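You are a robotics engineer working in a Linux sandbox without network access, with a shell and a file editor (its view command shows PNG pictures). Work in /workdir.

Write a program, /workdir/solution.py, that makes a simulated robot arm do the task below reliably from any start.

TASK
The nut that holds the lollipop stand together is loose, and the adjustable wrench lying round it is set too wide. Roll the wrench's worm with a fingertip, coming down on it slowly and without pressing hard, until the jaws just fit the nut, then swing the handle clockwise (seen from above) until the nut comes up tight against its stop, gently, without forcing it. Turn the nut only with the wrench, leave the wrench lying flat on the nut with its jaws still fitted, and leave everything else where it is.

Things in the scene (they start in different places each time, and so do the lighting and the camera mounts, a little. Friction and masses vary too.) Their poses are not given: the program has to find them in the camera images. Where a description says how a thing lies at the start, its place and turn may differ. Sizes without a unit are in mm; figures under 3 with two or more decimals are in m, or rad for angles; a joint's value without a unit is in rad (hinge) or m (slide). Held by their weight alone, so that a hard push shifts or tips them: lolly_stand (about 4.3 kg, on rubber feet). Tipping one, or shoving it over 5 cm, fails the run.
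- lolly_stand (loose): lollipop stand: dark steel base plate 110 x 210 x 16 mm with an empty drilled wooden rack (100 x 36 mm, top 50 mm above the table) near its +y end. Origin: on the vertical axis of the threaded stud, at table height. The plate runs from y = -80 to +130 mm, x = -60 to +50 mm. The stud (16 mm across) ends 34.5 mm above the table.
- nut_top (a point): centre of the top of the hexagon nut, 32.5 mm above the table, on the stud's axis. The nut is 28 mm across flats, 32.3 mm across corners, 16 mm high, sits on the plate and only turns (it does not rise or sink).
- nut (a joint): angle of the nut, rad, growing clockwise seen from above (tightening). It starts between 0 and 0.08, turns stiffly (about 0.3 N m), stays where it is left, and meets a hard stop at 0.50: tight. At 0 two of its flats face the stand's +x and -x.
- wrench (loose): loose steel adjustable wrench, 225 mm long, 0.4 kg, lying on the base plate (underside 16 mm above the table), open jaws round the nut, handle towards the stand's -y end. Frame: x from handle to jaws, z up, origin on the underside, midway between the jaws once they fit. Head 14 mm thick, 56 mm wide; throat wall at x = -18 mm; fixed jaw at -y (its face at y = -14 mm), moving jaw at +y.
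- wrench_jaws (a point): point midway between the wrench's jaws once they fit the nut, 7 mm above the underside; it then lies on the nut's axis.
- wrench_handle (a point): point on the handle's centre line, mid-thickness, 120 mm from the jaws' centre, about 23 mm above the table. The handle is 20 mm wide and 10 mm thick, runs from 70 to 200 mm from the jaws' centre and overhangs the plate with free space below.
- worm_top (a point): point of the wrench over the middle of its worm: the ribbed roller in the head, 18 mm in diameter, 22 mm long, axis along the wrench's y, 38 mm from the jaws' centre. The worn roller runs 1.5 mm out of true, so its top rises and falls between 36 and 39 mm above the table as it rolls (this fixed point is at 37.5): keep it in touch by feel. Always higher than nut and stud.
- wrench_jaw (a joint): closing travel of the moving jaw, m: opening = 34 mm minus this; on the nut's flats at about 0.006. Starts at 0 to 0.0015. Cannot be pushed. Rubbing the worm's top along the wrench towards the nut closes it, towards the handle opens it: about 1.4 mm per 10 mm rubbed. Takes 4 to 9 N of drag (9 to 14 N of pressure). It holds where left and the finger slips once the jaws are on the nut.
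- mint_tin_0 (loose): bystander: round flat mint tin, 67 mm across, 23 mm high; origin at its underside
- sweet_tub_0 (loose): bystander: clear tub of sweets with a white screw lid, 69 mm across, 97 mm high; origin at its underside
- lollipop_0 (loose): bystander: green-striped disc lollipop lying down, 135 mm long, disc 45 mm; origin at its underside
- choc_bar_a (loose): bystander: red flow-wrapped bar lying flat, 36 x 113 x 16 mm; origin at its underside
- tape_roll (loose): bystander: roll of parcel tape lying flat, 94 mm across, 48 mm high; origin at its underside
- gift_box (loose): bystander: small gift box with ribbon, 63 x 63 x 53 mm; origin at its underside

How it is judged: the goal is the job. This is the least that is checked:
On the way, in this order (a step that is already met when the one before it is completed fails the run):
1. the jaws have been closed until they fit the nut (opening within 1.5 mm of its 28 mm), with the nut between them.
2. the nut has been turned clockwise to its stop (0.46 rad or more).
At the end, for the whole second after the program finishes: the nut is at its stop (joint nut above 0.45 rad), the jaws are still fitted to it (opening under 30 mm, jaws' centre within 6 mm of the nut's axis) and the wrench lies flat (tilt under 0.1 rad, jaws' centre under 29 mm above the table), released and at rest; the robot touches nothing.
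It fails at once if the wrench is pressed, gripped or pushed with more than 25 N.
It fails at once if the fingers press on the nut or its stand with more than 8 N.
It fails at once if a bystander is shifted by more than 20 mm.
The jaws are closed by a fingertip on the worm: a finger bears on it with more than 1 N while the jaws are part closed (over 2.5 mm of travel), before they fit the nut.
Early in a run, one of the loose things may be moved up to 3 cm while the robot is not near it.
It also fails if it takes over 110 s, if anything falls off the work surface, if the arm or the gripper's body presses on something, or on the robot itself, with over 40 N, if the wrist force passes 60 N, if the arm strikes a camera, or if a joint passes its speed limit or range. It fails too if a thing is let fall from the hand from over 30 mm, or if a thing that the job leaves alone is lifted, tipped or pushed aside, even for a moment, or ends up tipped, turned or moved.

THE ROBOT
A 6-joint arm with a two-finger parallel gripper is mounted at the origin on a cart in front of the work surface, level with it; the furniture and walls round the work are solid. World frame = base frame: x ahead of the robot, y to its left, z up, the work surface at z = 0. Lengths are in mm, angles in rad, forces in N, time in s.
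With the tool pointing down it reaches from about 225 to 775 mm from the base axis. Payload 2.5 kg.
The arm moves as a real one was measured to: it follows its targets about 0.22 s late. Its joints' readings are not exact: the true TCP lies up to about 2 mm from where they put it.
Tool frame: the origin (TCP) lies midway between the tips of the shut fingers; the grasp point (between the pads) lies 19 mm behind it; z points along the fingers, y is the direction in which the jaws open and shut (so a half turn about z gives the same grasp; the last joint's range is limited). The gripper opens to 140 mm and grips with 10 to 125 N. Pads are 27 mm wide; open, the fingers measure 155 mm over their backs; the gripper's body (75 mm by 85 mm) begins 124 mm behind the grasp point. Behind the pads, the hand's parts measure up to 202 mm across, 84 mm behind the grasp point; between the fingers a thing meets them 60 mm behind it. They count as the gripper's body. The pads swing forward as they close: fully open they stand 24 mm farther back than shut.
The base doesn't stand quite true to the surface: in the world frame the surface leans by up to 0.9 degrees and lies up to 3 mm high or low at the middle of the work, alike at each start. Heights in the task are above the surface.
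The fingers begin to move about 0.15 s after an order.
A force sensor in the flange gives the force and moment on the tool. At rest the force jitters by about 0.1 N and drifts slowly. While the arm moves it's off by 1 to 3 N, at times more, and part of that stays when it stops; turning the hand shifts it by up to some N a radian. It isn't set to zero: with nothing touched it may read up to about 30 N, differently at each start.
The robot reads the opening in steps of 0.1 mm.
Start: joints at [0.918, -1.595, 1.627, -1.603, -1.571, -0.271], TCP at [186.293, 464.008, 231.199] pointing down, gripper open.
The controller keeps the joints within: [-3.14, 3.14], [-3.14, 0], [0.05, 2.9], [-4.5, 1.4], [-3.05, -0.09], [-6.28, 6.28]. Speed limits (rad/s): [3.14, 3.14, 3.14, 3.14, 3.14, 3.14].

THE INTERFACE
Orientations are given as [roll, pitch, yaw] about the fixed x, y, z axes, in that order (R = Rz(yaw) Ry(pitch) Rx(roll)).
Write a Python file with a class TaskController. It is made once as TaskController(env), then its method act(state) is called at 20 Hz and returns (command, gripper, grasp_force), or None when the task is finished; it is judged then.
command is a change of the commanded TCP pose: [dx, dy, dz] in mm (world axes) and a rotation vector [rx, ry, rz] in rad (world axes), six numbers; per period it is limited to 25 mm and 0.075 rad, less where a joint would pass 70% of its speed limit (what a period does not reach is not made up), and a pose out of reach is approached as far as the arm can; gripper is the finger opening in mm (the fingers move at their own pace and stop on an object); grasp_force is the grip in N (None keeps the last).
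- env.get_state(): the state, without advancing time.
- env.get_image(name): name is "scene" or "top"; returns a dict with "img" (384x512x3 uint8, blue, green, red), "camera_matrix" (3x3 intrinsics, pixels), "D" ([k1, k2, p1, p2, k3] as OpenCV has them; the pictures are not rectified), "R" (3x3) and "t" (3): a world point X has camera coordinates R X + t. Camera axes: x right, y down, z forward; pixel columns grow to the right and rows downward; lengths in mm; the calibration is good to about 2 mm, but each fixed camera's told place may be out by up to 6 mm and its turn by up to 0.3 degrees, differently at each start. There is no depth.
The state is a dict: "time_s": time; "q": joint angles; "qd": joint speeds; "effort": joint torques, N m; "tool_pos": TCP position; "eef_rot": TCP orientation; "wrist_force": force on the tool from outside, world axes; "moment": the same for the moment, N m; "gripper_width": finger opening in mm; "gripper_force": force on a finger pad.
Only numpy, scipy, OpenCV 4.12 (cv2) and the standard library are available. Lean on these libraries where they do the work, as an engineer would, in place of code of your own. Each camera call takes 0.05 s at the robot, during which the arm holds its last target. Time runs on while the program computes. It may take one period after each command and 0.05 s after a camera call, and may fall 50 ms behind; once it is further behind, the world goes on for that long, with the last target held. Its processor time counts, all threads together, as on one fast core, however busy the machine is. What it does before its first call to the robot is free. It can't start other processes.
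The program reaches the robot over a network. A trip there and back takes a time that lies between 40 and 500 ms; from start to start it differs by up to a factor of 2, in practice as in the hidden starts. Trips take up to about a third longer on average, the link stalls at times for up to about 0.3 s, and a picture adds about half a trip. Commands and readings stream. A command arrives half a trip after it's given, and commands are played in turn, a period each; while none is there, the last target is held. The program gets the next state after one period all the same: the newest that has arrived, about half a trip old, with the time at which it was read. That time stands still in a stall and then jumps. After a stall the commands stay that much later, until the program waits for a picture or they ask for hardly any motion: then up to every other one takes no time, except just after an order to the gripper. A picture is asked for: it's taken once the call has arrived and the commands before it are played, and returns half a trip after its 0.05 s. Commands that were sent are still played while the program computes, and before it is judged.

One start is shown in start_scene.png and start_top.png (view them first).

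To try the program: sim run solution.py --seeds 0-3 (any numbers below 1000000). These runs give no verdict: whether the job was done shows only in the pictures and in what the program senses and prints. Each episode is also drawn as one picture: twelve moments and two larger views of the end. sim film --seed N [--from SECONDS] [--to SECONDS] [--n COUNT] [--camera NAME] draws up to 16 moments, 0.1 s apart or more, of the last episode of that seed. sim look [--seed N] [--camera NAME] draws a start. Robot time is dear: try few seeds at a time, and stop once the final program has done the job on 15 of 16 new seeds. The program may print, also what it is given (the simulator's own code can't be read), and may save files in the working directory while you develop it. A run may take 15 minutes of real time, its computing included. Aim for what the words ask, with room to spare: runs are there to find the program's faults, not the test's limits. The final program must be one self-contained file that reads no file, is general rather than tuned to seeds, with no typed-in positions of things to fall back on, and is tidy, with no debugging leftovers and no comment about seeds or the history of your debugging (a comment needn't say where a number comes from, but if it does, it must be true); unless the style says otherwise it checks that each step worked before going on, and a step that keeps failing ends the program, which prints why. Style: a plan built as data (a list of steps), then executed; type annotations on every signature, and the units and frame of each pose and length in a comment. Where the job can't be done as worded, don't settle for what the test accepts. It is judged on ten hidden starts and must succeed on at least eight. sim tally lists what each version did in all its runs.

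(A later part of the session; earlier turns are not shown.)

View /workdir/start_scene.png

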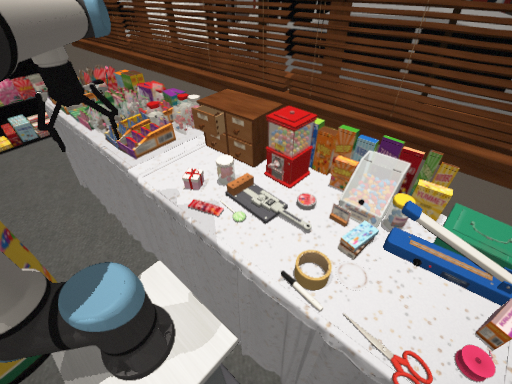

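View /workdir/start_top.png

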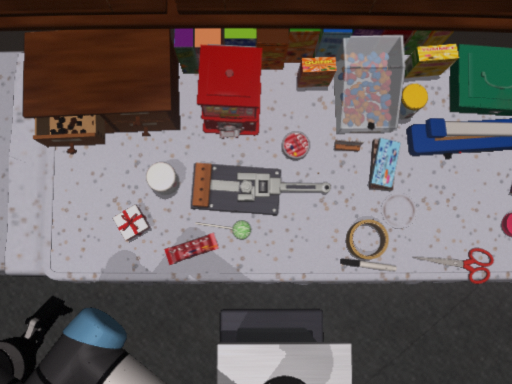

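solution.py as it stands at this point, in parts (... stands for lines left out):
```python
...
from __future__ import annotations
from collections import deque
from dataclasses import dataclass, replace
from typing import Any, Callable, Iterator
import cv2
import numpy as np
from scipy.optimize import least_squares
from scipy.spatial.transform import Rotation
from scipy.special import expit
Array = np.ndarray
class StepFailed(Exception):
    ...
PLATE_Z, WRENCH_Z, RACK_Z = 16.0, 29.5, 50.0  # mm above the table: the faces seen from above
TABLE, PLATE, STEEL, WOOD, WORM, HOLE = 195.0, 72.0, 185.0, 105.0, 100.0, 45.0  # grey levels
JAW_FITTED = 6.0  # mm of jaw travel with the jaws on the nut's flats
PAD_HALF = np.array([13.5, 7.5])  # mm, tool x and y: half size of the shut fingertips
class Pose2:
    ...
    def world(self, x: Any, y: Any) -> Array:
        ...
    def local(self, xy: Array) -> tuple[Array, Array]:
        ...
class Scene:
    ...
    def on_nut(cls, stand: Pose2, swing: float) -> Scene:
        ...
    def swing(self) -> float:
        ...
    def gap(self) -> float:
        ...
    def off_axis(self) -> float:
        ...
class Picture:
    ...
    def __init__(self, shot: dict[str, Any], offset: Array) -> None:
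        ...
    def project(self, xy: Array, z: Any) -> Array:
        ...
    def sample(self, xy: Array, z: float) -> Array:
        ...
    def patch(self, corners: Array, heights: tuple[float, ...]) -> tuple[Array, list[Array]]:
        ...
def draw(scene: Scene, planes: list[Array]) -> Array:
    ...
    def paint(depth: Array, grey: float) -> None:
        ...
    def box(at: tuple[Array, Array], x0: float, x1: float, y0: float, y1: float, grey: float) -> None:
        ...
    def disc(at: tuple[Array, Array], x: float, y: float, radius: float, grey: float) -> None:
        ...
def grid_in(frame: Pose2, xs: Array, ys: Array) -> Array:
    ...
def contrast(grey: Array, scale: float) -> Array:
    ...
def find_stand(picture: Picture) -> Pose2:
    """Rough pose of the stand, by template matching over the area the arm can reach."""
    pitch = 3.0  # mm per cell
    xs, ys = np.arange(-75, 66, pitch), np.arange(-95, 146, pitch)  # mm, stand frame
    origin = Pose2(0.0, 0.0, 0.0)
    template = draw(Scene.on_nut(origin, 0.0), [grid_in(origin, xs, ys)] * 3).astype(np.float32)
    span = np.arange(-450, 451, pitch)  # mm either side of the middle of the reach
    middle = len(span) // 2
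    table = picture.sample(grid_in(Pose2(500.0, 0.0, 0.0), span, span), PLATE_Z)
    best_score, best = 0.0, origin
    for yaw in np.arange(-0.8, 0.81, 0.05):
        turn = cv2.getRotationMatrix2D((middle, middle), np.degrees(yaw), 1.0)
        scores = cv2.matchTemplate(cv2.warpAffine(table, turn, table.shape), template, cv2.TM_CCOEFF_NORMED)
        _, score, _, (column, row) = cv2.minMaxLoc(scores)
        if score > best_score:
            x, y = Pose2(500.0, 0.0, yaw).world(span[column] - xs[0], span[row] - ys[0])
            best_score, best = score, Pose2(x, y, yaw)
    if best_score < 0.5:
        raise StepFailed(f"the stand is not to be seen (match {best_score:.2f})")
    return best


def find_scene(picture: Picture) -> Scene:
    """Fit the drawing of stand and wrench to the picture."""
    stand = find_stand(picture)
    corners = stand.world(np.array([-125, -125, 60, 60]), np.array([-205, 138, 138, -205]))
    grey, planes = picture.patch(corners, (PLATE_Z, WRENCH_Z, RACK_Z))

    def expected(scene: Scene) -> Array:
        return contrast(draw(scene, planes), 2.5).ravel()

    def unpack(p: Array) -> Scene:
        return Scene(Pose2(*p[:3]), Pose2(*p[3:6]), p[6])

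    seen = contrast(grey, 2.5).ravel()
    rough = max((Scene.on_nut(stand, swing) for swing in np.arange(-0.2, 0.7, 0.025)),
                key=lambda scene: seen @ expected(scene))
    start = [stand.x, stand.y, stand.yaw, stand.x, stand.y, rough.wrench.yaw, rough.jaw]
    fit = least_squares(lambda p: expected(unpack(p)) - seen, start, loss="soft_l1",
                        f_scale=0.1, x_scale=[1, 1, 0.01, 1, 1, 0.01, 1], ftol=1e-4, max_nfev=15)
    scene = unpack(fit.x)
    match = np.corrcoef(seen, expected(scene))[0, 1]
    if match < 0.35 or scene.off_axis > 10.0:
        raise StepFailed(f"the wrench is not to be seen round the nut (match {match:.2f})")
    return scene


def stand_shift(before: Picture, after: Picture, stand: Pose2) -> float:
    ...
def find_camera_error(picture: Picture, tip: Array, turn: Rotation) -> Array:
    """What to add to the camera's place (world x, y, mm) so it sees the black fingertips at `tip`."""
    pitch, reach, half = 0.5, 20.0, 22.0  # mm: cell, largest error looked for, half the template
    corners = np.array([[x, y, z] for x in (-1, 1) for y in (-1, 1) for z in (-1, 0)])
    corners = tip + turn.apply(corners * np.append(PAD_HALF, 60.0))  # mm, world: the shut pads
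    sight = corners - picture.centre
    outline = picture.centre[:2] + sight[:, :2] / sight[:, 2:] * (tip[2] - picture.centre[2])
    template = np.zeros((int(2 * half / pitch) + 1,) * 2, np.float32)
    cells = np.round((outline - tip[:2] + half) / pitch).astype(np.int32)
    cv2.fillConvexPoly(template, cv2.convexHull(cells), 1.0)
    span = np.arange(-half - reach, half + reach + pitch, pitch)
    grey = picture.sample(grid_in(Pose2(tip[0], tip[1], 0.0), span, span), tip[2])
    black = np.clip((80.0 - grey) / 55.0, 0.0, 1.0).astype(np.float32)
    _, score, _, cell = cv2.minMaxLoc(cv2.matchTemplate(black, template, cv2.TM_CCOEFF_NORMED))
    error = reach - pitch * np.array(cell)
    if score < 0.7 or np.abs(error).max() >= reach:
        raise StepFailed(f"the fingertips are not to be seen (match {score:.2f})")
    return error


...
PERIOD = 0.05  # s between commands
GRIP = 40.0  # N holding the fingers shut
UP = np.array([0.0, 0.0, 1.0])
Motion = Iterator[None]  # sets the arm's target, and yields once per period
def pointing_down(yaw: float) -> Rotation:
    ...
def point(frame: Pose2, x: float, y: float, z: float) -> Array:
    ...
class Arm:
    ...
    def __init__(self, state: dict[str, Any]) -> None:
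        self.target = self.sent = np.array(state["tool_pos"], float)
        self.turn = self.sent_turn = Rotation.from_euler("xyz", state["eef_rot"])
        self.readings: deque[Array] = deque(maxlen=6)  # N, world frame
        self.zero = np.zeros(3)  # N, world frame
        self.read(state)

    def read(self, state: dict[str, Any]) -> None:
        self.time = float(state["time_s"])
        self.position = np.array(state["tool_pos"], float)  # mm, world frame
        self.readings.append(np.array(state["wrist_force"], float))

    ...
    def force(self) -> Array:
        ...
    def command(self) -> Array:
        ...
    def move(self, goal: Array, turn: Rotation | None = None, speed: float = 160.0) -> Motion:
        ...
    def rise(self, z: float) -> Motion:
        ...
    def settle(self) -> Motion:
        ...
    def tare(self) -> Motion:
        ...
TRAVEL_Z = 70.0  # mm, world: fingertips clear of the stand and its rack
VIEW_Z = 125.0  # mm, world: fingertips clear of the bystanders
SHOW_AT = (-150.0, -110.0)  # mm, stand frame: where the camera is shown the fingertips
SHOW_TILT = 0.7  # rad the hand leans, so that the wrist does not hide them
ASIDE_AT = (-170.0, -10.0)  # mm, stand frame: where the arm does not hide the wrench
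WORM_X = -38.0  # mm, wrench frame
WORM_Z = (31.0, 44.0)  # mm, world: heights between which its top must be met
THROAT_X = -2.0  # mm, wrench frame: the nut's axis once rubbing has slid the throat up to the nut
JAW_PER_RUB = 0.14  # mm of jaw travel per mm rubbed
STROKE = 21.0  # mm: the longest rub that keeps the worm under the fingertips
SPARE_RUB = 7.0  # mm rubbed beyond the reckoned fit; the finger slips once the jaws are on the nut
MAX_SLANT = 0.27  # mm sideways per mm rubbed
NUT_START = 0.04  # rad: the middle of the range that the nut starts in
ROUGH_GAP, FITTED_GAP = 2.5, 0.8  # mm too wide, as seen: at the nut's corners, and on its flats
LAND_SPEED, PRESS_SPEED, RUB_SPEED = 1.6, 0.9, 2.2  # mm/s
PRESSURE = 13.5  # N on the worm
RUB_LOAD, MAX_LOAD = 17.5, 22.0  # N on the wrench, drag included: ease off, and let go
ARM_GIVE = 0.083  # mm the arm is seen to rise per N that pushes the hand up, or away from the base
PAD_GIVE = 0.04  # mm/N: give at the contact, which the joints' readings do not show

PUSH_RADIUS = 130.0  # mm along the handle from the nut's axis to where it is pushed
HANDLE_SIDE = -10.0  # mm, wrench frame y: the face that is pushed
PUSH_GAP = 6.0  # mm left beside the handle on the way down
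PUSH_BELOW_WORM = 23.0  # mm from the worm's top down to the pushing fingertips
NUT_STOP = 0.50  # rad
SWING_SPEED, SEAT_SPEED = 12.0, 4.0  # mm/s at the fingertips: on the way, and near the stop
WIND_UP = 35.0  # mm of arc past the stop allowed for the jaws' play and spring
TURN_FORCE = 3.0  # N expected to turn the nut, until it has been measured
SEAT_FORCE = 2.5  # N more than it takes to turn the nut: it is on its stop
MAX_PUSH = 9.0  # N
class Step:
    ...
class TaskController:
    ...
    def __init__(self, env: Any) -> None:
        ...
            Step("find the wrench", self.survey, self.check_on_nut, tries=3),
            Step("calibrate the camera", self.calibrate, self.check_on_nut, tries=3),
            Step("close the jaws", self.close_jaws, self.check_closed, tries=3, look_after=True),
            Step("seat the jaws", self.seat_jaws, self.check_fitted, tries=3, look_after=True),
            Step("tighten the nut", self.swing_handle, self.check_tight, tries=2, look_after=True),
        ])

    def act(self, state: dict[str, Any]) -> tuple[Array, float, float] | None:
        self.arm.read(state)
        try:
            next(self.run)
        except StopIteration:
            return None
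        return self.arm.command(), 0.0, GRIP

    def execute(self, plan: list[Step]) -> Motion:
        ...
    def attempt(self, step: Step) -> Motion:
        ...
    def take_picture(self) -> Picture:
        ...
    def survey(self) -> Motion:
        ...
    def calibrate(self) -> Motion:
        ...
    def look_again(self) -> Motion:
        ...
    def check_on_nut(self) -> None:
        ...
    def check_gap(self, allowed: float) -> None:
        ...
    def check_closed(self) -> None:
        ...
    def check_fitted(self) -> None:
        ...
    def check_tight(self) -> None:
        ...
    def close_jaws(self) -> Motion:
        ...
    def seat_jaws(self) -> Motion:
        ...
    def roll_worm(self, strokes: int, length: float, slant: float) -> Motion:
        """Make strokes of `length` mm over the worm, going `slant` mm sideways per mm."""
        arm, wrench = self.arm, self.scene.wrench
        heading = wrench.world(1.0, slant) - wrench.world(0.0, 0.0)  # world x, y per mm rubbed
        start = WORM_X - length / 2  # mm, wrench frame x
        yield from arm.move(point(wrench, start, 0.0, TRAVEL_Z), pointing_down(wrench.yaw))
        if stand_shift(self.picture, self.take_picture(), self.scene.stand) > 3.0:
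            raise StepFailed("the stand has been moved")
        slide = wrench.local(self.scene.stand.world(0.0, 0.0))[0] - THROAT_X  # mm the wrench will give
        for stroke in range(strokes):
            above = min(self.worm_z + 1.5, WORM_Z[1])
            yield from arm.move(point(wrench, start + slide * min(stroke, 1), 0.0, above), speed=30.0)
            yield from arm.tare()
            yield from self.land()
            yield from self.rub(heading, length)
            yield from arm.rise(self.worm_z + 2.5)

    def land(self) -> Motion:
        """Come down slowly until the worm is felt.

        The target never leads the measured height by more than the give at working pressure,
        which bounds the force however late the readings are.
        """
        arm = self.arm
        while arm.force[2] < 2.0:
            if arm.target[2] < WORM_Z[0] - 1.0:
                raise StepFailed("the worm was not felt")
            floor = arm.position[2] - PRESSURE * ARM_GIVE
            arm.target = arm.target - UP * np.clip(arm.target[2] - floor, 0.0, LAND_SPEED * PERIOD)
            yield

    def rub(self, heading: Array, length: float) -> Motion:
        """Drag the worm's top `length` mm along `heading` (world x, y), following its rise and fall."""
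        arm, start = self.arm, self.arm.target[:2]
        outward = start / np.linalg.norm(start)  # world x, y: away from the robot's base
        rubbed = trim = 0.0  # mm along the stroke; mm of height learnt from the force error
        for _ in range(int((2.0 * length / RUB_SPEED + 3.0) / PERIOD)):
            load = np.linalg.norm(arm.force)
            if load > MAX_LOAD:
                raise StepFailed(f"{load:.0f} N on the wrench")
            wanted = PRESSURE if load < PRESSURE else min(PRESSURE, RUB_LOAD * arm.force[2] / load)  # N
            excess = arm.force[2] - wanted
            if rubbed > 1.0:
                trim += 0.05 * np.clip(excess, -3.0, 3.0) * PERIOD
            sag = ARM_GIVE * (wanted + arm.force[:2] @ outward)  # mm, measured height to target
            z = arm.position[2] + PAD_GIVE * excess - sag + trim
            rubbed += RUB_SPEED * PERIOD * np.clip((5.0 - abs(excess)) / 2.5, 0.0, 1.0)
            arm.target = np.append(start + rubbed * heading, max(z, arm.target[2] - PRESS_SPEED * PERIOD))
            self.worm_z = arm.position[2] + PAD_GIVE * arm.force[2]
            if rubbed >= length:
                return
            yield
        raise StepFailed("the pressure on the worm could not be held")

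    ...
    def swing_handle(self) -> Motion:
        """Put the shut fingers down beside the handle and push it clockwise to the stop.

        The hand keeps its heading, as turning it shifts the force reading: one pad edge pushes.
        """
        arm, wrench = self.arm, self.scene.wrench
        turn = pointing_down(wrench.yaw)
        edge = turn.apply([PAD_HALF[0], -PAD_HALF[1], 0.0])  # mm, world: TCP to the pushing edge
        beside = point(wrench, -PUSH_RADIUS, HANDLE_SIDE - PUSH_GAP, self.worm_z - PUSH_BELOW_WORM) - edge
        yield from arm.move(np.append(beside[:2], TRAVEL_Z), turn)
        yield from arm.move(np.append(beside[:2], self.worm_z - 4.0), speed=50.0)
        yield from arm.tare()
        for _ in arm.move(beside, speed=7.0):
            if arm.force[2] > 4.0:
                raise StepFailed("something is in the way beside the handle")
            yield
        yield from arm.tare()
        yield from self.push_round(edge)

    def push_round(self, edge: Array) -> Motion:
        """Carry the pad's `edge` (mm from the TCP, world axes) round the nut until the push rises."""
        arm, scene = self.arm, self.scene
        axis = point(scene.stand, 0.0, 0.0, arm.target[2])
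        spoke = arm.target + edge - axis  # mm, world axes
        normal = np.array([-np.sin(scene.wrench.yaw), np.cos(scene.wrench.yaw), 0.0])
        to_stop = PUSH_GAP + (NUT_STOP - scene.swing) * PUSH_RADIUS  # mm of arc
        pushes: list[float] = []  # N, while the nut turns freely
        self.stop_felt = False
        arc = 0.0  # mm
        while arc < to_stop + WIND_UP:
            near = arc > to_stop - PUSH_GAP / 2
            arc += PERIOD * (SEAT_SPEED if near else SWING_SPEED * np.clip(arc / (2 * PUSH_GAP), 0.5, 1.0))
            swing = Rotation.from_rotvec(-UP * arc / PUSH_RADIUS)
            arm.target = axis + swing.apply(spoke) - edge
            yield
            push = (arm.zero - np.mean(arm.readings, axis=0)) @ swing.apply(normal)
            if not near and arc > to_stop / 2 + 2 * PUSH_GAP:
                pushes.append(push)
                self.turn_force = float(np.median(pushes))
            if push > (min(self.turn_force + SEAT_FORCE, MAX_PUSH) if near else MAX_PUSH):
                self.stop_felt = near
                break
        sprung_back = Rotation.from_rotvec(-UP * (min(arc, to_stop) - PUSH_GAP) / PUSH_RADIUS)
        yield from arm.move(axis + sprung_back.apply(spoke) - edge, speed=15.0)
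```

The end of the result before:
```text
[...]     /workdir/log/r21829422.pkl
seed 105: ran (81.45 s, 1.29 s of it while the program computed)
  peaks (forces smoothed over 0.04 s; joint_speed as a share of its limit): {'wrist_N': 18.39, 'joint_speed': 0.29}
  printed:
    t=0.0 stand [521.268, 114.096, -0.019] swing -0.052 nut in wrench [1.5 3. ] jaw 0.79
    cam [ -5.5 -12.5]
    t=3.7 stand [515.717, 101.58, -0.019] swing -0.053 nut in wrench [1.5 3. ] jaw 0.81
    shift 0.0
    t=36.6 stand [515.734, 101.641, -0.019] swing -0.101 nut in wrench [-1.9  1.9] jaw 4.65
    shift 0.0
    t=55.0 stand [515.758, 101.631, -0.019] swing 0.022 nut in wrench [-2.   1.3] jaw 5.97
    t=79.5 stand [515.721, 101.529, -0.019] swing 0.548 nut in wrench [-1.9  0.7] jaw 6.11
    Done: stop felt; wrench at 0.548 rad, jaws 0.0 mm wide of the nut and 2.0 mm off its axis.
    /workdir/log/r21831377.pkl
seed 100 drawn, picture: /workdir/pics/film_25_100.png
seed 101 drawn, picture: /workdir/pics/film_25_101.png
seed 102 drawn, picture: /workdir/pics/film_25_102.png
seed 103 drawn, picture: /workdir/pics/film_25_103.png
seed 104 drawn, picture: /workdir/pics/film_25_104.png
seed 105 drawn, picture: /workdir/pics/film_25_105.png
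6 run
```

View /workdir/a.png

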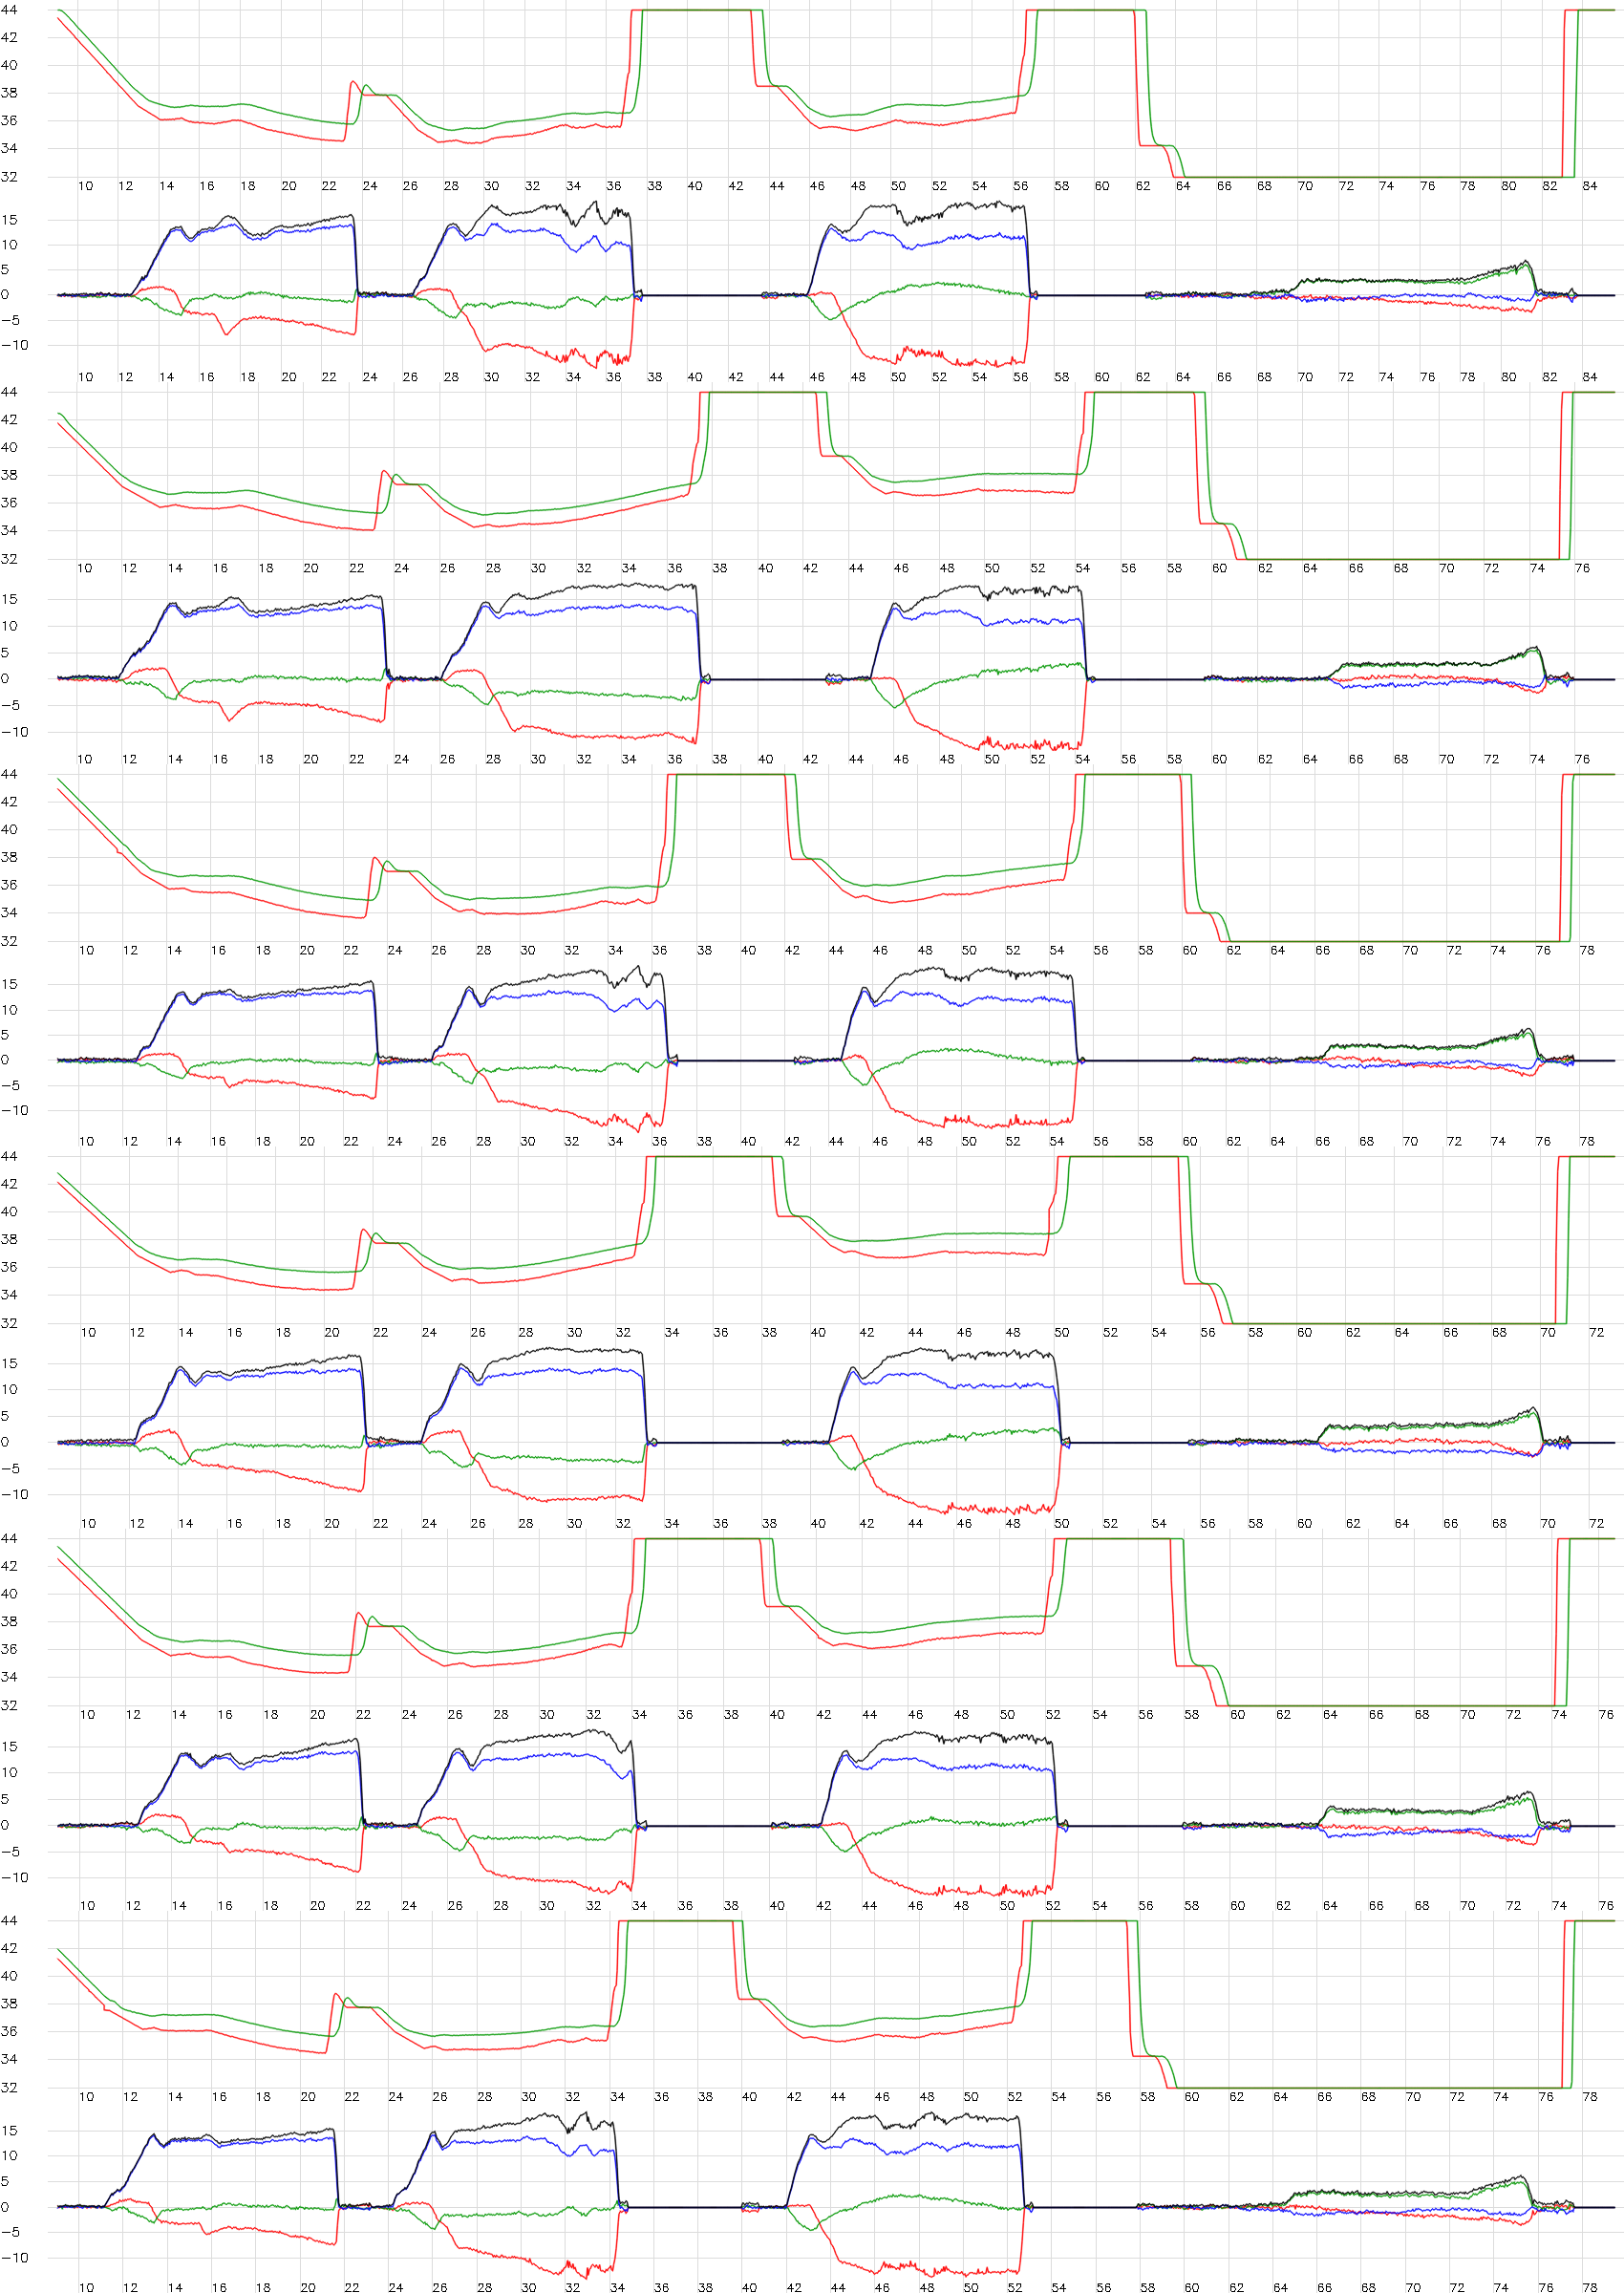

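```bash
cd /workdir; cat > e3_tail.py <<'E'

import pickle,time
class TaskController(TaskController):
    def execute(self,plan):
        yield from self.survey();o=[]
        for t in(-.7,.7):
            turn=Rotation.from_rotvec([t,0,0])*pointing_down(np.pi/2)
            yield from self.arm.move(point(self.scene.stand,-130,-110,VIEW_Z),turn,speed=200.)
            yield from self.arm.settle()
            c=self.env.get_image('top');o.append((c,self.arm.target,turn))
            print(t,find_camera_error(Picture(c,np.zeros(2)),self.arm.target,turn))
        pickle.dump(o,open('/workdir/log/c%d.pkl'%(time.time()*100%1e8),'wb'))
E
cat solution.py e3_tail.py > exp3.py; sim run exp3.py --seeds 100,102,104 | grep -v drawn
python3 - <<'E'
import pickle,numpy as np
L=np.array(pickle.load(open('log/e2.pkl','rb'))[0]);L=L[L[:,3]<47];F=L[:,7:10]-L[10:120,7:10].mean(0);M=L[:,10:13]-L[10:120,10:13].mean(0)
m=F[:,2]>3;tr=(L[:,5]-L[20,5])/1000
c=np.linalg.lstsq(np.c_[F[m,2],F[m,1]],M[m,0]+tr[m]*F[m,2],rcond=None)[0];print('contact y at start, lever',c)
print(np.linalg.lstsq(np.c_[-F[m,2],-F[m,0]],M[m,1],rcond=None)[0])
E
```

View /workdir/pics/film_25_100.png

```text
seed 100: ran (9.21 s, 0.36 s of it while the program computed)
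  peaks (forces smoothed over 0.04 s; joint_speed as a share of its limit): {'wrist_N': 0.45, 'joint_speed': 0.31}
  printed:
    -0.7 [1.  3.5]
    0.7 [ 2. 13.]
seed 102: ran (9.03 s, 0.67 s of it while the program computed)
  peaks (forces smoothed over 0.04 s; joint_speed as a share of its limit): {'wrist_N': 0.44, 'joint_speed': 0.31}
  printed:
    -0.7 [-7.  -6.5]
    0.7 [-6.  0.]
seed 104: ran (8.97 s, 0.39 s of it while the program computed)
  peaks (forces smoothed over 0.04 s; joint_speed as a share of its limit): {'wrist_N': 0.44, 'joint_speed': 0.3}
  printed:
    -0.7 [ 5. -5.]
    0.7 [6.5 2.5]
3 run
contact y at start, lever [0.01099438 0.3388867 ]
[-0.00219802  0.31761148]
```

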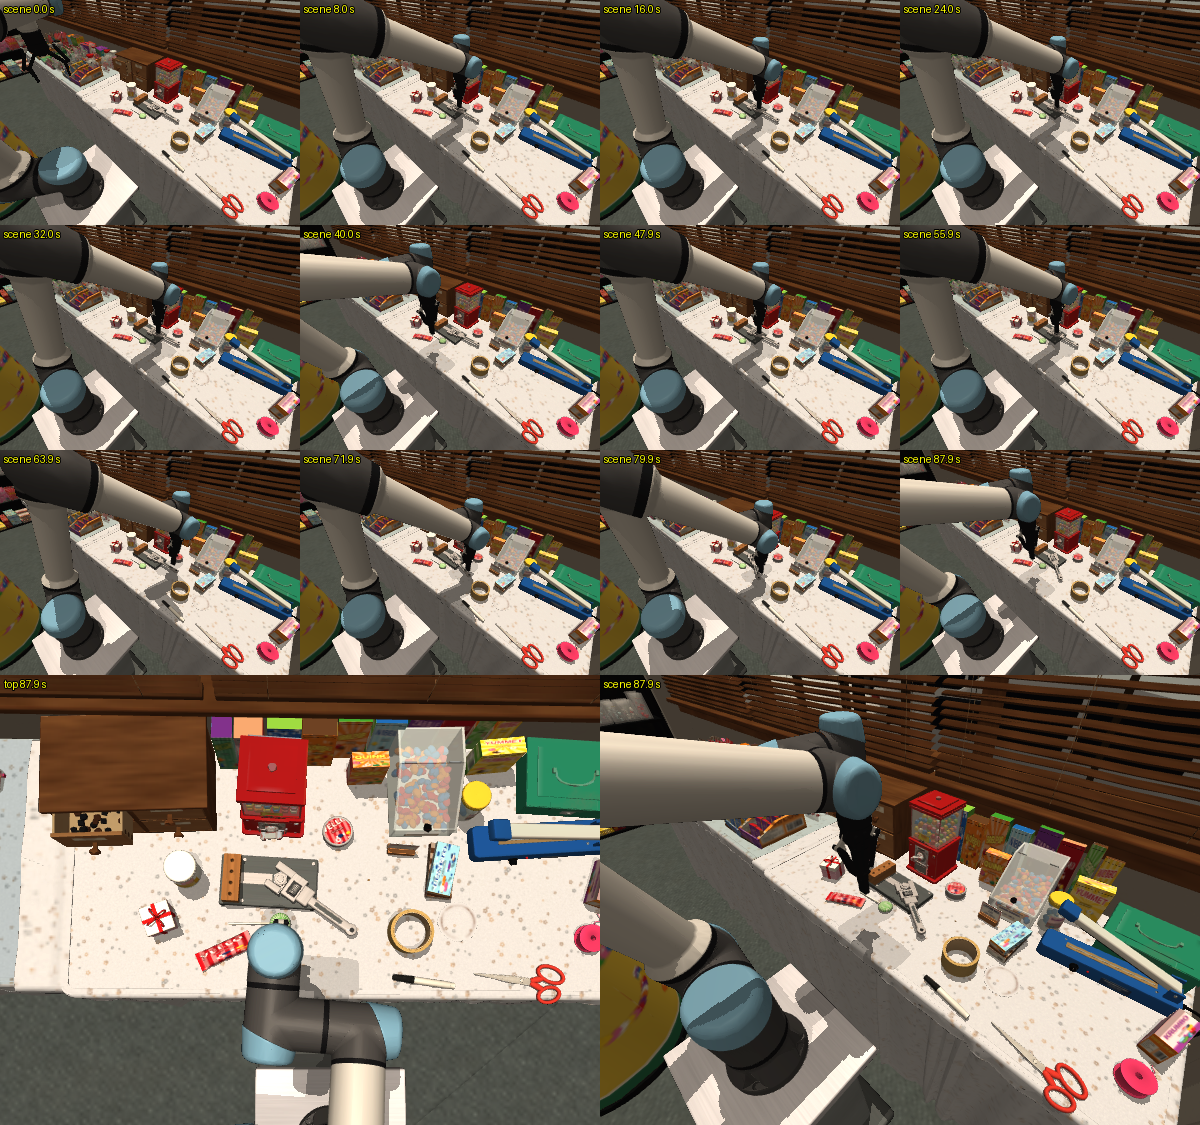

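```bash
cd /workdir; python3 - <<'E'
s=open('solution.py').read()
a=s.index("    pitch, reach, half = 0.5");b=s.index("    sight = corners")
s=s[:a]+'''    pitch, reach, half = 0.5, 22.0, 24.0  # mm: cell, largest error looked for, half the template
    ends = (-60.0, -5.5)  # mm, tool z: the pads' outline in a picture stops short of the TCP
    pads = [[i * PAD_HALF[0], j * PAD_HALF[1], z] for i in (-1, 1) for j in (-1, 1) for z in ends]
    corners = tip + turn.apply(pads)  # mm, world frame
'''+s[b:]
s=s.replace("= 2.5, 0.8  # mm too wide","= 2.5, 0.7  # mm too wide")
s=s.replace('''        self.time = float(state["time_s"])\n''','')
s=s.replace('''        self.target = self.sent = np.array(state["tool_pos"], float)
        self.turn = self.sent_turn = Rotation.from_euler("xyz", state["eef_rot"])
''','''        self.target = self.sent = np.array(state["tool_pos"], float)  # mm, world frame
        self.turn = self.sent_turn = Rotation.from_euler("xyz", state["eef_rot"])  # tool in world
''')
s=s.replace("the give at working pressure,\n        which bounds","the arm's give at working\n        pressure, which bounds")
s=s.replace("span = np.arange(-450, 451, pitch)  # mm either side of the middle of the reach","reach = Pose2(500.0, 0.0, 0.0)  # the middle of the arm's reach\n    span = np.arange(-450, 451, pitch)  # mm either side of it")
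s=s.replace("grid_in(Pose2(500.0, 0.0, 0.0), span","grid_in(reach, span").replace("Pose2(500.0, 0.0, yaw).world","replace(reach, yaw=yaw).world")
s=s.replace('''    corners = stand.world(np.array([-125, -125, 60, 60]), np.array([-205, 138, 138, -205]))
''','''    # mm, stand frame: the plate and all that the handle sweeps
    corners = stand.world(np.array([-125, -125, 60, 60]), np.array([-205, 138, 138, -205]))
''')
s=s.replace("def act(self, state: dict[str, Any]) -> tuple[Array, float, float] | None:\n",'def act(self, state: dict[str, Any]) -> tuple[Array, float, float] | None:\n        """The change of pose (mm and rad, world axes), the opening (mm) and the grip (N)."""\n')
s=s.replace("PUSH_SIDE","PUSH_SIDE").replace("edge  # mm","edge  # mm")
s=s.replace("        beside = point(wrench, -PUSH_RADIUS, HANDLE_SIDE - PUSH_GAP, self.worm_z - PUSH_BELOW_WORM) - edge\n","        z = self.worm_z - PUSH_BELOW_WORM  # mm, world\n        beside = point(wrench, -PUSH_RADIUS, HANDLE_SIDE - PUSH_GAP, z) - edge  # mm, world: the TCP\n")
s=s.replace("axis = point(scene.stand, 0.0, 0.0, arm.target[2])","axis = point(scene.stand, 0.0, 0.0, arm.target[2])  # mm, world frame")
s=s.replace("np.cos(scene.wrench.yaw), 0.0])","np.cos(scene.wrench.yaw), 0.0])  # wrench y, in world")
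s=s.replace("above = min(self.worm_z + 1.5, WORM_Z[1])","above = min(self.worm_z + 1.5, WORM_Z[1])  # mm, world z")
s=s.replace("floor = arm.position[2] - PRESSURE * ARM_GIVE","floor = arm.position[2] - PRESSURE * ARM_GIVE  # mm, world z")
s=s.replace("arm, start = self.arm, self.arm.target[:2]","arm, start = self.arm, self.arm.target[:2]  # mm, world x, y")
open('solution.py','w').write(s)
import glob,pickle,numpy as np,solution as S
for f in sorted(glob.glob('log/c*.pkl')):
    print([S.find_camera_error(S.Picture(c,np.zeros(2)),p,t) for c,p,t in pickle.load(open(f,'rb'))])
E
sed -n '215,$p' solution.py
```

```text
[array([ 5. , -1.5]), array([ 6.5, -1. ])]
[array([-7. , -3.5]), array([-6., -4.])]
[array([1.5, 6.5]), array([2., 9.])]


def stand_shift(before: Picture, after: Picture, stand: Pose2) -> float:
    """How far the rack has moved between two pictures, mm."""
    reach = 36  # mm: the largest shift looked for
    xs, ys = np.arange(-65.0 - reach, 56 + reach), np.arange(75.0 - reach, 136 + reach)  # stand frame
    area = grid_in(stand, xs, ys)
    rack = contrast(before.sample(area, RACK_Z), 6.0)[reach:-reach, reach:-reach]
    scores = cv2.matchTemplate(np.float32(contrast(after.sample(area, RACK_Z), 6.0)), np.float32(rack),
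                               cv2.TM_CCOEFF_NORMED)
    return float(np.linalg.norm(np.array(cv2.minMaxLoc(scores)[3]) - reach))


def find_camera_error(picture: Picture, tip: Array, turn: Rotation) -> Array:
    """What to add to the camera's place (world x, y, mm) so it sees the black fingertips at `tip`."""
    pitch, reach, half = 0.5, 22.0, 24.0  # mm: cell, largest error looked for, half the template
    ends = (-60.0, -5.5)  # mm, tool z: the pads' outline in a picture stops short of the TCP
    pads = [[i * PAD_HALF[0], j * PAD_HALF[1], z] for i in (-1, 1) for j in (-1, 1) for z in ends]
    corners = tip + turn.apply(pads)  # mm, world frame
    sight = corners - picture.centre
    outline = picture.centre[:2] + sight[:, :2] / sight[:, 2:] * (tip[2] - picture.centre[2])
    template = np.zeros((int(2 * half / pitch) + 1,) * 2, np.float32)
    cells = np.round((outline - tip[:2] + half) / pitch).astype(np.int32)
    cv2.fillConvexPoly(template, cv2.convexHull(cells), 1.0)
    span = np.arange(-half - reach, half + reach + pitch, pitch)
    grey = picture.sample(grid_in(Pose2(tip[0], tip[1], 0.0), span, span), tip[2])
    black = np.clip((80.0 - grey) / 55.0, 0.0, 1.0).astype(np.float32)
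    _, score, _, cell = cv2.minMaxLoc(cv2.matchTemplate(black, template, cv2.TM_CCOEFF_NORMED))
    error = reach - pitch * np.array(cell)
    if score < 0.7 or np.abs(error).max() >= reach:
        raise StepFailed(f"the fingertips are not to be seen (match {score:.2f})")
    return error


# -------------------------------------------------------------------- motion

PERIOD = 0.05  # s between commands
GRIP = 40.0  # N holding the fingers shut
UP = np.array([0.0, 0.0, 1.0])
Motion = Iterator[None]  # sets the arm's target, and yields once per period


def pointing_down(yaw: float) -> Rotation:
    """The tool upright, its x axis (the pads' width) at `yaw` rad in the world."""
    return Rotation.from_euler("xyz", [np.pi, 0.0, yaw])


def point(frame: Pose2, x: float, y: float, z: float) -> Array:
    """World position (mm) of x, y in `frame` (mm) at world height z (mm)."""
    return np.append(frame.world(x, y), z)


class Arm:
    """The target pose (mm, world frame), the newest readings, and moves through free air."""

    def __init__(self, state: dict[str, Any]) -> None:
        self.target = self.sent = np.array(state["tool_pos"], float)  # mm, world frame
        self.turn = self.sent_turn = Rotation.from_euler("xyz", state["eef_rot"])  # tool in world
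        self.readings: deque[Array] = deque(maxlen=6)  # N, world frame
        self.zero = np.zeros(3)  # N, world frame
        self.read(state)

    def read(self, state: dict[str, Any]) -> None:
        self.position = np.array(state["tool_pos"], float)  # mm, world frame
        self.readings.append(np.array(state["wrist_force"], float))

    @property
    def force(self) -> Array:
        """Force on the tool since the last tare, N, world frame."""
        return self.readings[-1] - self.zero

    def command(self) -> Array:
        """The change of target since the last command: mm and rad, world axes."""
        change = np.append(self.target - self.sent, (self.turn * self.sent_turn.inv()).as_rotvec())
        self.sent, self.sent_turn = self.target.copy(), self.turn
        return change

    def move(self, goal: Array, turn: Rotation | None = None, speed: float = 160.0) -> Motion:
        """Go smoothly and straight to `goal` (mm, world frame) at a mean `speed` (mm/s) or less."""
        start, start_turn = self.target, self.turn
        spin = np.zeros(3) if turn is None else (turn * start_turn.inv()).as_rotvec()
        duration = max(np.linalg.norm(goal - start) / speed, np.linalg.norm(spin) / 0.7, 0.4)
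        for u in np.linspace(0.0, 1.0, int(duration / PERIOD) + 2)[1:]:
            share = u * u * (3.0 - 2.0 * u)
            self.target = start + share * (goal - start)
            self.turn = Rotation.from_rotvec(share * spin) * start_turn
            yield

    def rise(self, z: float) -> Motion:
        """Go straight up to world height z (mm), if below it."""
        if self.target[2] < z:
            yield from self.move(np.append(self.target[:2], z), speed=80.0)

    def settle(self) -> Motion:
        """Wait for the arm to reach its target."""
        for _ in range(int(3.0 / PERIOD)):
            yield
            if np.linalg.norm(self.position - self.target) < 0.3:
                return
        raise StepFailed("the arm did not reach its target")

    def tare(self) -> Motion:
        """Come to rest and take the force read there as zero."""
        yield from self.settle()
        for _ in range(self.readings.maxlen + 1):
            yield
        self.zero = np.mean(self.readings, axis=0)


# ---------------------------------------------------------------------- task

TRAVEL_Z = 70.0  # mm, world: fingertips clear of the stand and its rack
VIEW_Z = 125.0  # mm, world: fingertips clear of the bystanders
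SHOW_AT = (-150.0, -110.0)  # mm, stand frame: where the camera is shown the fingertips
SHOW_TILT = 0.7  # rad the hand leans, so that the wrist does not hide them
ASIDE_AT = (-170.0, -10.0)  # mm, stand frame: where the arm does not hide the wrench

WORM_X = -38.0  # mm, wrench frame
WORM_Z = (31.0, 44.0)  # mm, world: heights between which its top must be met
THROAT_X = -2.0  # mm, wrench frame: the nut's axis once rubbing has slid the throat up to the nut
JAW_PER_RUB = 0.14  # mm of jaw travel per mm rubbed
STROKE = 21.0  # mm: the longest rub that keeps the worm under the fingertips
SPARE_RUB = 7.0  # mm rubbed beyond the reckoned fit; the finger slips once the jaws are on the nut
MAX_SLANT = 0.27  # mm sideways per mm rubbed
NUT_START = 0.04  # rad: the middle of the range that the nut starts in
ROUGH_GAP, FITTED_GAP = 2.5, 0.7  # mm too wide, as seen: at the nut's corners, and on its flats
LAND_SPEED, PRESS_SPEED, RUB_SPEED = 1.6, 0.9, 2.2  # mm/s
PRESSURE = 13.5  # N on the worm
RUB_LOAD, MAX_LOAD = 17.5, 22.0  # N on the wrench, drag included: ease off, and let go
ARM_GIVE = 0.083  # mm the arm is seen to rise per N that pushes the hand up, or away from the base
PAD_GIVE = 0.04  # mm/N: give at the contact, which the joints' readings do not show

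PUSH_RADIUS = 130.0  # mm along the handle from the nut's axis to where it is pushed
HANDLE_SIDE = -10.0  # mm, wrench frame y: the face that is pushed
PUSH_GAP = 6.0  # mm left beside the handle on the way down
PUSH_BELOW_WORM = 23.0  # mm from the worm's top down to the pushing fingertips
NUT_STOP = 0.50  # rad
SWING_SPEED, SEAT_SPEED = 12.0, 4.0  # mm/s at the fingertips: on the way, and near the stop
WIND_UP = 35.0  # mm of arc past the stop allowed for the jaws' play and spring
TURN_FORCE = 3.0  # N expected to turn the nut, until it has been measured
SEAT_FORCE = 2.5  # N more than it takes to turn the nut: it is on its stop
MAX_PUSH = 9.0  # N


@dataclass(frozen=True)
class Step:
    """An action, the check that it worked (both raise StepFailed), and the tries it gets."""

    name: str
    action: Callable[[], Motion]
    check: Callable[[], None]
    tries: int
    look_after: bool = False  # the action touches the wrench, so the check needs a new picture


class TaskController:
    """Builds the plan and executes it, one period per call of `act`."""

    def __init__(self, env: Any) -> None:
        self.env = env
        self.arm = Arm(env.get_state())
        self.camera_offset = np.zeros(2)  # mm, world x and y
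        self.picture: Picture | None = None
        self.scene: Scene | None = None
        self.worm_z = WORM_Z[1]  # mm, world: where the worm's top was last felt
        self.turn_force = TURN_FORCE  # N
        self.stop_felt = False
        self.run = self.execute([
            Step("find the wrench", self.survey, self.check_on_nut, tries=3),
            Step("calibrate the camera", self.calibrate, self.check_on_nut, tries=3),
            Step("close the jaws", self.close_jaws, self.check_closed, tries=3, look_after=True),
            Step("seat the jaws", self.seat_jaws, self.check_fitted, tries=3, look_after=True),
            Step("tighten the nut", self.swing_handle, self.check_tight, tries=2, look_after=True),
        ])

    def act(self, state: dict[str, Any]) -> tuple[Array, float, float] | None:
        """The change of pose (mm and rad, world axes), the opening (mm) and the grip (N)."""
        self.arm.read(state)
        try:
            next(self.run)
        except StopIteration:
            return None
        return self.arm.command(), 0.0, GRIP

    def execute(self, plan: list[Step]) -> Motion:
        for step in plan:
            for attempt in range(1, step.tries + 1):
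                try:
                    yield from self.attempt(step)
                    break
                except StepFailed as failure:
                    print(f"{step.name}, try {attempt} of {step.tries}: {failure}")
            else:
                print(f"Stopped: could not {step.name}.")
                return
        print(f"Done: stop felt; wrench at {self.scene.swing:.3f} rad, jaws {self.scene.gap:.1f} mm wide of "
              f"the nut and {self.scene.off_axis:.1f} mm off its axis.")

    def attempt(self, step: Step) -> Motion:
        """One try at a step. After contact, even if it was cut short, the picture decides."""
        try:
            yield from step.action()
        except StepFailed as failure:
            if not step.look_after:
                raise
            print(f"{step.name}, cut short: {failure}")
        if step.look_after:
            yield from self.look_again()
        step.check()

    # Looking

    def take_picture(self) -> Picture:
        return Picture(self.env.get_image("top"), self.camera_offset)

    def survey(self) -> Motion:
        """Find the stand and wrench from where the arm is."""
        yield from self.arm.settle()
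        self.picture = self.take_picture()
        self.scene = find_scene(self.picture)

    def calibrate(self) -> Motion:
        """Show the camera the fingertips near the wrench and take its error out."""
        turn = Rotation.from_rotvec([-SHOW_TILT, 0.0, 0.0]) * pointing_down(np.pi / 2)
        yield from self.arm.move(point(self.scene.stand, *SHOW_AT, VIEW_Z), turn, speed=200.0)
        yield from self.arm.settle()
        shot = self.env.get_image("top")
        self.camera_offset = find_camera_error(Picture(shot, np.zeros(2)), self.arm.target, turn)
        self.picture = Picture(shot, self.camera_offset)
        self.scene = find_scene(self.picture)

    def look_again(self) -> Motion:
        """Lift the hand out of the camera's way and find the wrench anew."""
        yield from self.arm.rise(TRAVEL_Z)
        yield from self.arm.move(point(self.scene.stand, *ASIDE_AT, VIEW_Z))
        yield from self.survey()

    # Checks

    def check_on_nut(self) -> None:
        if self.scene.off_axis > 6.0:
            raise StepFailed(f"the jaws are {self.scene.off_axis:.1f} mm off the nut's axis")

    def check_gap(self, allowed: float) -> None:
        self.check_on_nut()
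        if self.scene.gap > allowed:
            raise StepFailed(f"the jaws are {self.scene.gap:.1f} mm too wide")

    def check_closed(self) -> None:
        self.check_gap(ROUGH_GAP)

    def check_fitted(self) -> None:
        self.check_gap(FITTED_GAP)

    def check_tight(self) -> None:
        self.check_fitted()
        if not self.stop_felt or self.scene.swing < NUT_STOP - 0.025:
            raise StepFailed(f"the nut is not on its stop (wrench at {self.scene.swing:.2f} rad)")

    # Rolling the worm

    def close_jaws(self) -> Motion:
        """Rub straight towards the nut until the jaws should be up to it."""
        distance = float(np.clip(self.scene.gap / JAW_PER_RUB, SPARE_RUB, 2 * STROKE))
        strokes = int(np.ceil(distance / STROKE))
        yield from self.roll_worm(strokes, distance / strokes, 0.0)

    def seat_jaws(self) -> Motion:
        """Rub once more, at a slant that turns the wrench square to the nut.

        Jaws that meet the nut askew wedge on its corners, short of the flats. The slant is
        generous, as part of it is lost to slip and the jaws hold once they are square.
        """
        drift = 1.5 * (NUT_START - self.scene.swing) * -WORM_X  # mm, wrench frame y
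        length = min(max(self.scene.gap / JAW_PER_RUB + SPARE_RUB, abs(drift) / MAX_SLANT), STROKE)
        yield from self.roll_worm(1, length, float(np.clip(drift / length, -MAX_SLANT, MAX_SLANT)))

    def roll_worm(self, strokes: int, length: float, slant: float) -> Motion:
        """Make strokes of `length` mm over the worm, going `slant` mm sideways per mm."""
        arm, wrench = self.arm, self.scene.wrench
        heading = wrench.world(1.0, slant) - wrench.world(0.0, 0.0)  # world x, y per mm rubbed
        start = WORM_X - length / 2  # mm, wrench frame x
        yield from arm.move(point(wrench, start, 0.0, TRAVEL_Z), pointing_down(wrench.yaw))
        if stand_shift(self.picture, self.take_picture(), self.scene.stand) > 3.0:
            raise StepFailed("the stand has been moved")
        slide = wrench.local(self.scene.stand.world(0.0, 0.0))[0] - THROAT_X  # mm the wrench will give
        for stroke in range(strokes):
            above = min(self.worm_z + 1.5, WORM_Z[1])  # mm, world z
            yield from arm.move(point(wrench, start + slide * min(stroke, 1), 0.0, above), speed=30.0)
            yield from arm.tare()
            yield from self.land()
            yield from self.rub(heading, length)
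            yield from arm.rise(self.worm_z + 2.5)

    def land(self) -> Motion:
        """Come down slowly until the worm is felt.

        The target never leads the measured height by more than the arm's give at working
        pressure, which bounds the force however late the readings are.
        """
        arm = self.arm
        while arm.force[2] < 2.0:
            if arm.target[2] < WORM_Z[0] - 1.0:
                raise StepFailed("the worm was not felt")
            floor = arm.position[2] - PRESSURE * ARM_GIVE  # mm, world z
            arm.target = arm.target - UP * np.clip(arm.target[2] - floor, 0.0, LAND_SPEED * PERIOD)
            yield

    def rub(self, heading: Array, length: float) -> Motion:
        """Drag the worm's top `length` mm along `heading` (world x, y), following its rise and fall."""
        arm, start = self.arm, self.arm.target[:2]  # mm, world x, y
        outward = start / np.linalg.norm(start)  # world x, y: away from the robot's base
        rubbed = trim = 0.0  # mm along the stroke; mm of height learnt from the force error
        for _ in range(int((2.0 * length / RUB_SPEED + 3.0) / PERIOD)):
            load = np.linalg.norm(arm.force)
            if load > MAX_LOAD:
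                raise StepFailed(f"{load:.0f} N on the wrench")
            wanted = PRESSURE if load < PRESSURE else min(PRESSURE, RUB_LOAD * arm.force[2] / load)  # N
            excess = arm.force[2] - wanted
            if rubbed > 1.0:
                trim += 0.05 * np.clip(excess, -3.0, 3.0) * PERIOD
            sag = ARM_GIVE * (wanted + arm.force[:2] @ outward)  # mm, measured height to target
            z = arm.position[2] + PAD_GIVE * excess - sag + trim
            rubbed += RUB_SPEED * PERIOD * np.clip((5.0 - abs(excess)) / 2.5, 0.0, 1.0)
            arm.target = np.append(start + rubbed * heading, max(z, arm.target[2] - PRESS_SPEED * PERIOD))
            self.worm_z = arm.position[2] + PAD_GIVE * arm.force[2]
            if rubbed >= length:
                return
            yield
        raise StepFailed("the pressure on the worm could not be held")

    # Swinging the handle

    def swing_handle(self) -> Motion:
        """Put the shut fingers down beside the handle and push it clockwise to the stop.

        The hand keeps its heading, as turning it shifts the force reading: one pad edge pushes.
        """
        arm, wrench = self.arm, self.scene.wrench
        turn = pointing_down(wrench.yaw)
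        edge = turn.apply([PAD_HALF[0], -PAD_HALF[1], 0.0])  # mm, world: TCP to the pushing edge
        z = self.worm_z - PUSH_BELOW_WORM  # mm, world
        beside = point(wrench, -PUSH_RADIUS, HANDLE_SIDE - PUSH_GAP, z) - edge  # mm, world: the TCP
        yield from arm.move(np.append(beside[:2], TRAVEL_Z), turn)
        yield from arm.move(np.append(beside[:2], self.worm_z - 4.0), speed=50.0)
        yield from arm.tare()
        for _ in arm.move(beside, speed=7.0):
            if arm.force[2] > 4.0:
                raise StepFailed("something is in the way beside the handle")
            yield
        yield from arm.tare()
        yield from self.push_round(edge)

    def push_round(self, edge: Array) -> Motion:
        """Carry the pad's `edge` (mm from the TCP, world axes) round the nut until the push rises."""
        arm, scene = self.arm, self.scene
        axis = point(scene.stand, 0.0, 0.0, arm.target[2])  # mm, world frame
        spoke = arm.target + edge - axis  # mm, world axes
        normal = np.array([-np.sin(scene.wrench.yaw), np.cos(scene.wrench.yaw), 0.0])  # wrench y, in world
        to_stop = PUSH_GAP + (NUT_STOP - scene.swing) * PUSH_RADIUS  # mm of arc
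        pushes: list[float] = []  # N, while the nut turns freely
        self.stop_felt = False
        arc = 0.0  # mm
        while arc < to_stop + WIND_UP:
            near = arc > to_stop - PUSH_GAP / 2
            arc += PERIOD * (SEAT_SPEED if near else SWING_SPEED * np.clip(arc / (2 * PUSH_GAP), 0.5, 1.0))
            swing = Rotation.from_rotvec(-UP * arc / PUSH_RADIUS)
            arm.target = axis + swing.apply(spoke) - edge
            yield
            push = (arm.zero - np.mean(arm.readings, axis=0)) @ swing.apply(normal)
            if not near and arc > to_stop / 2 + 2 * PUSH_GAP:
                pushes.append(push)
                self.turn_force = float(np.median(pushes))
            if push > (min(self.turn_force + SEAT_FORCE, MAX_PUSH) if near else MAX_PUSH):
                self.stop_felt = near
                break
        sprung_back = Rotation.from_rotvec(-UP * (min(arc, to_stop) - PUSH_GAP) / PUSH_RADIUS)
        yield from arm.move(axis + sprung_back.apply(spoke) - edge, speed=15.0)
```

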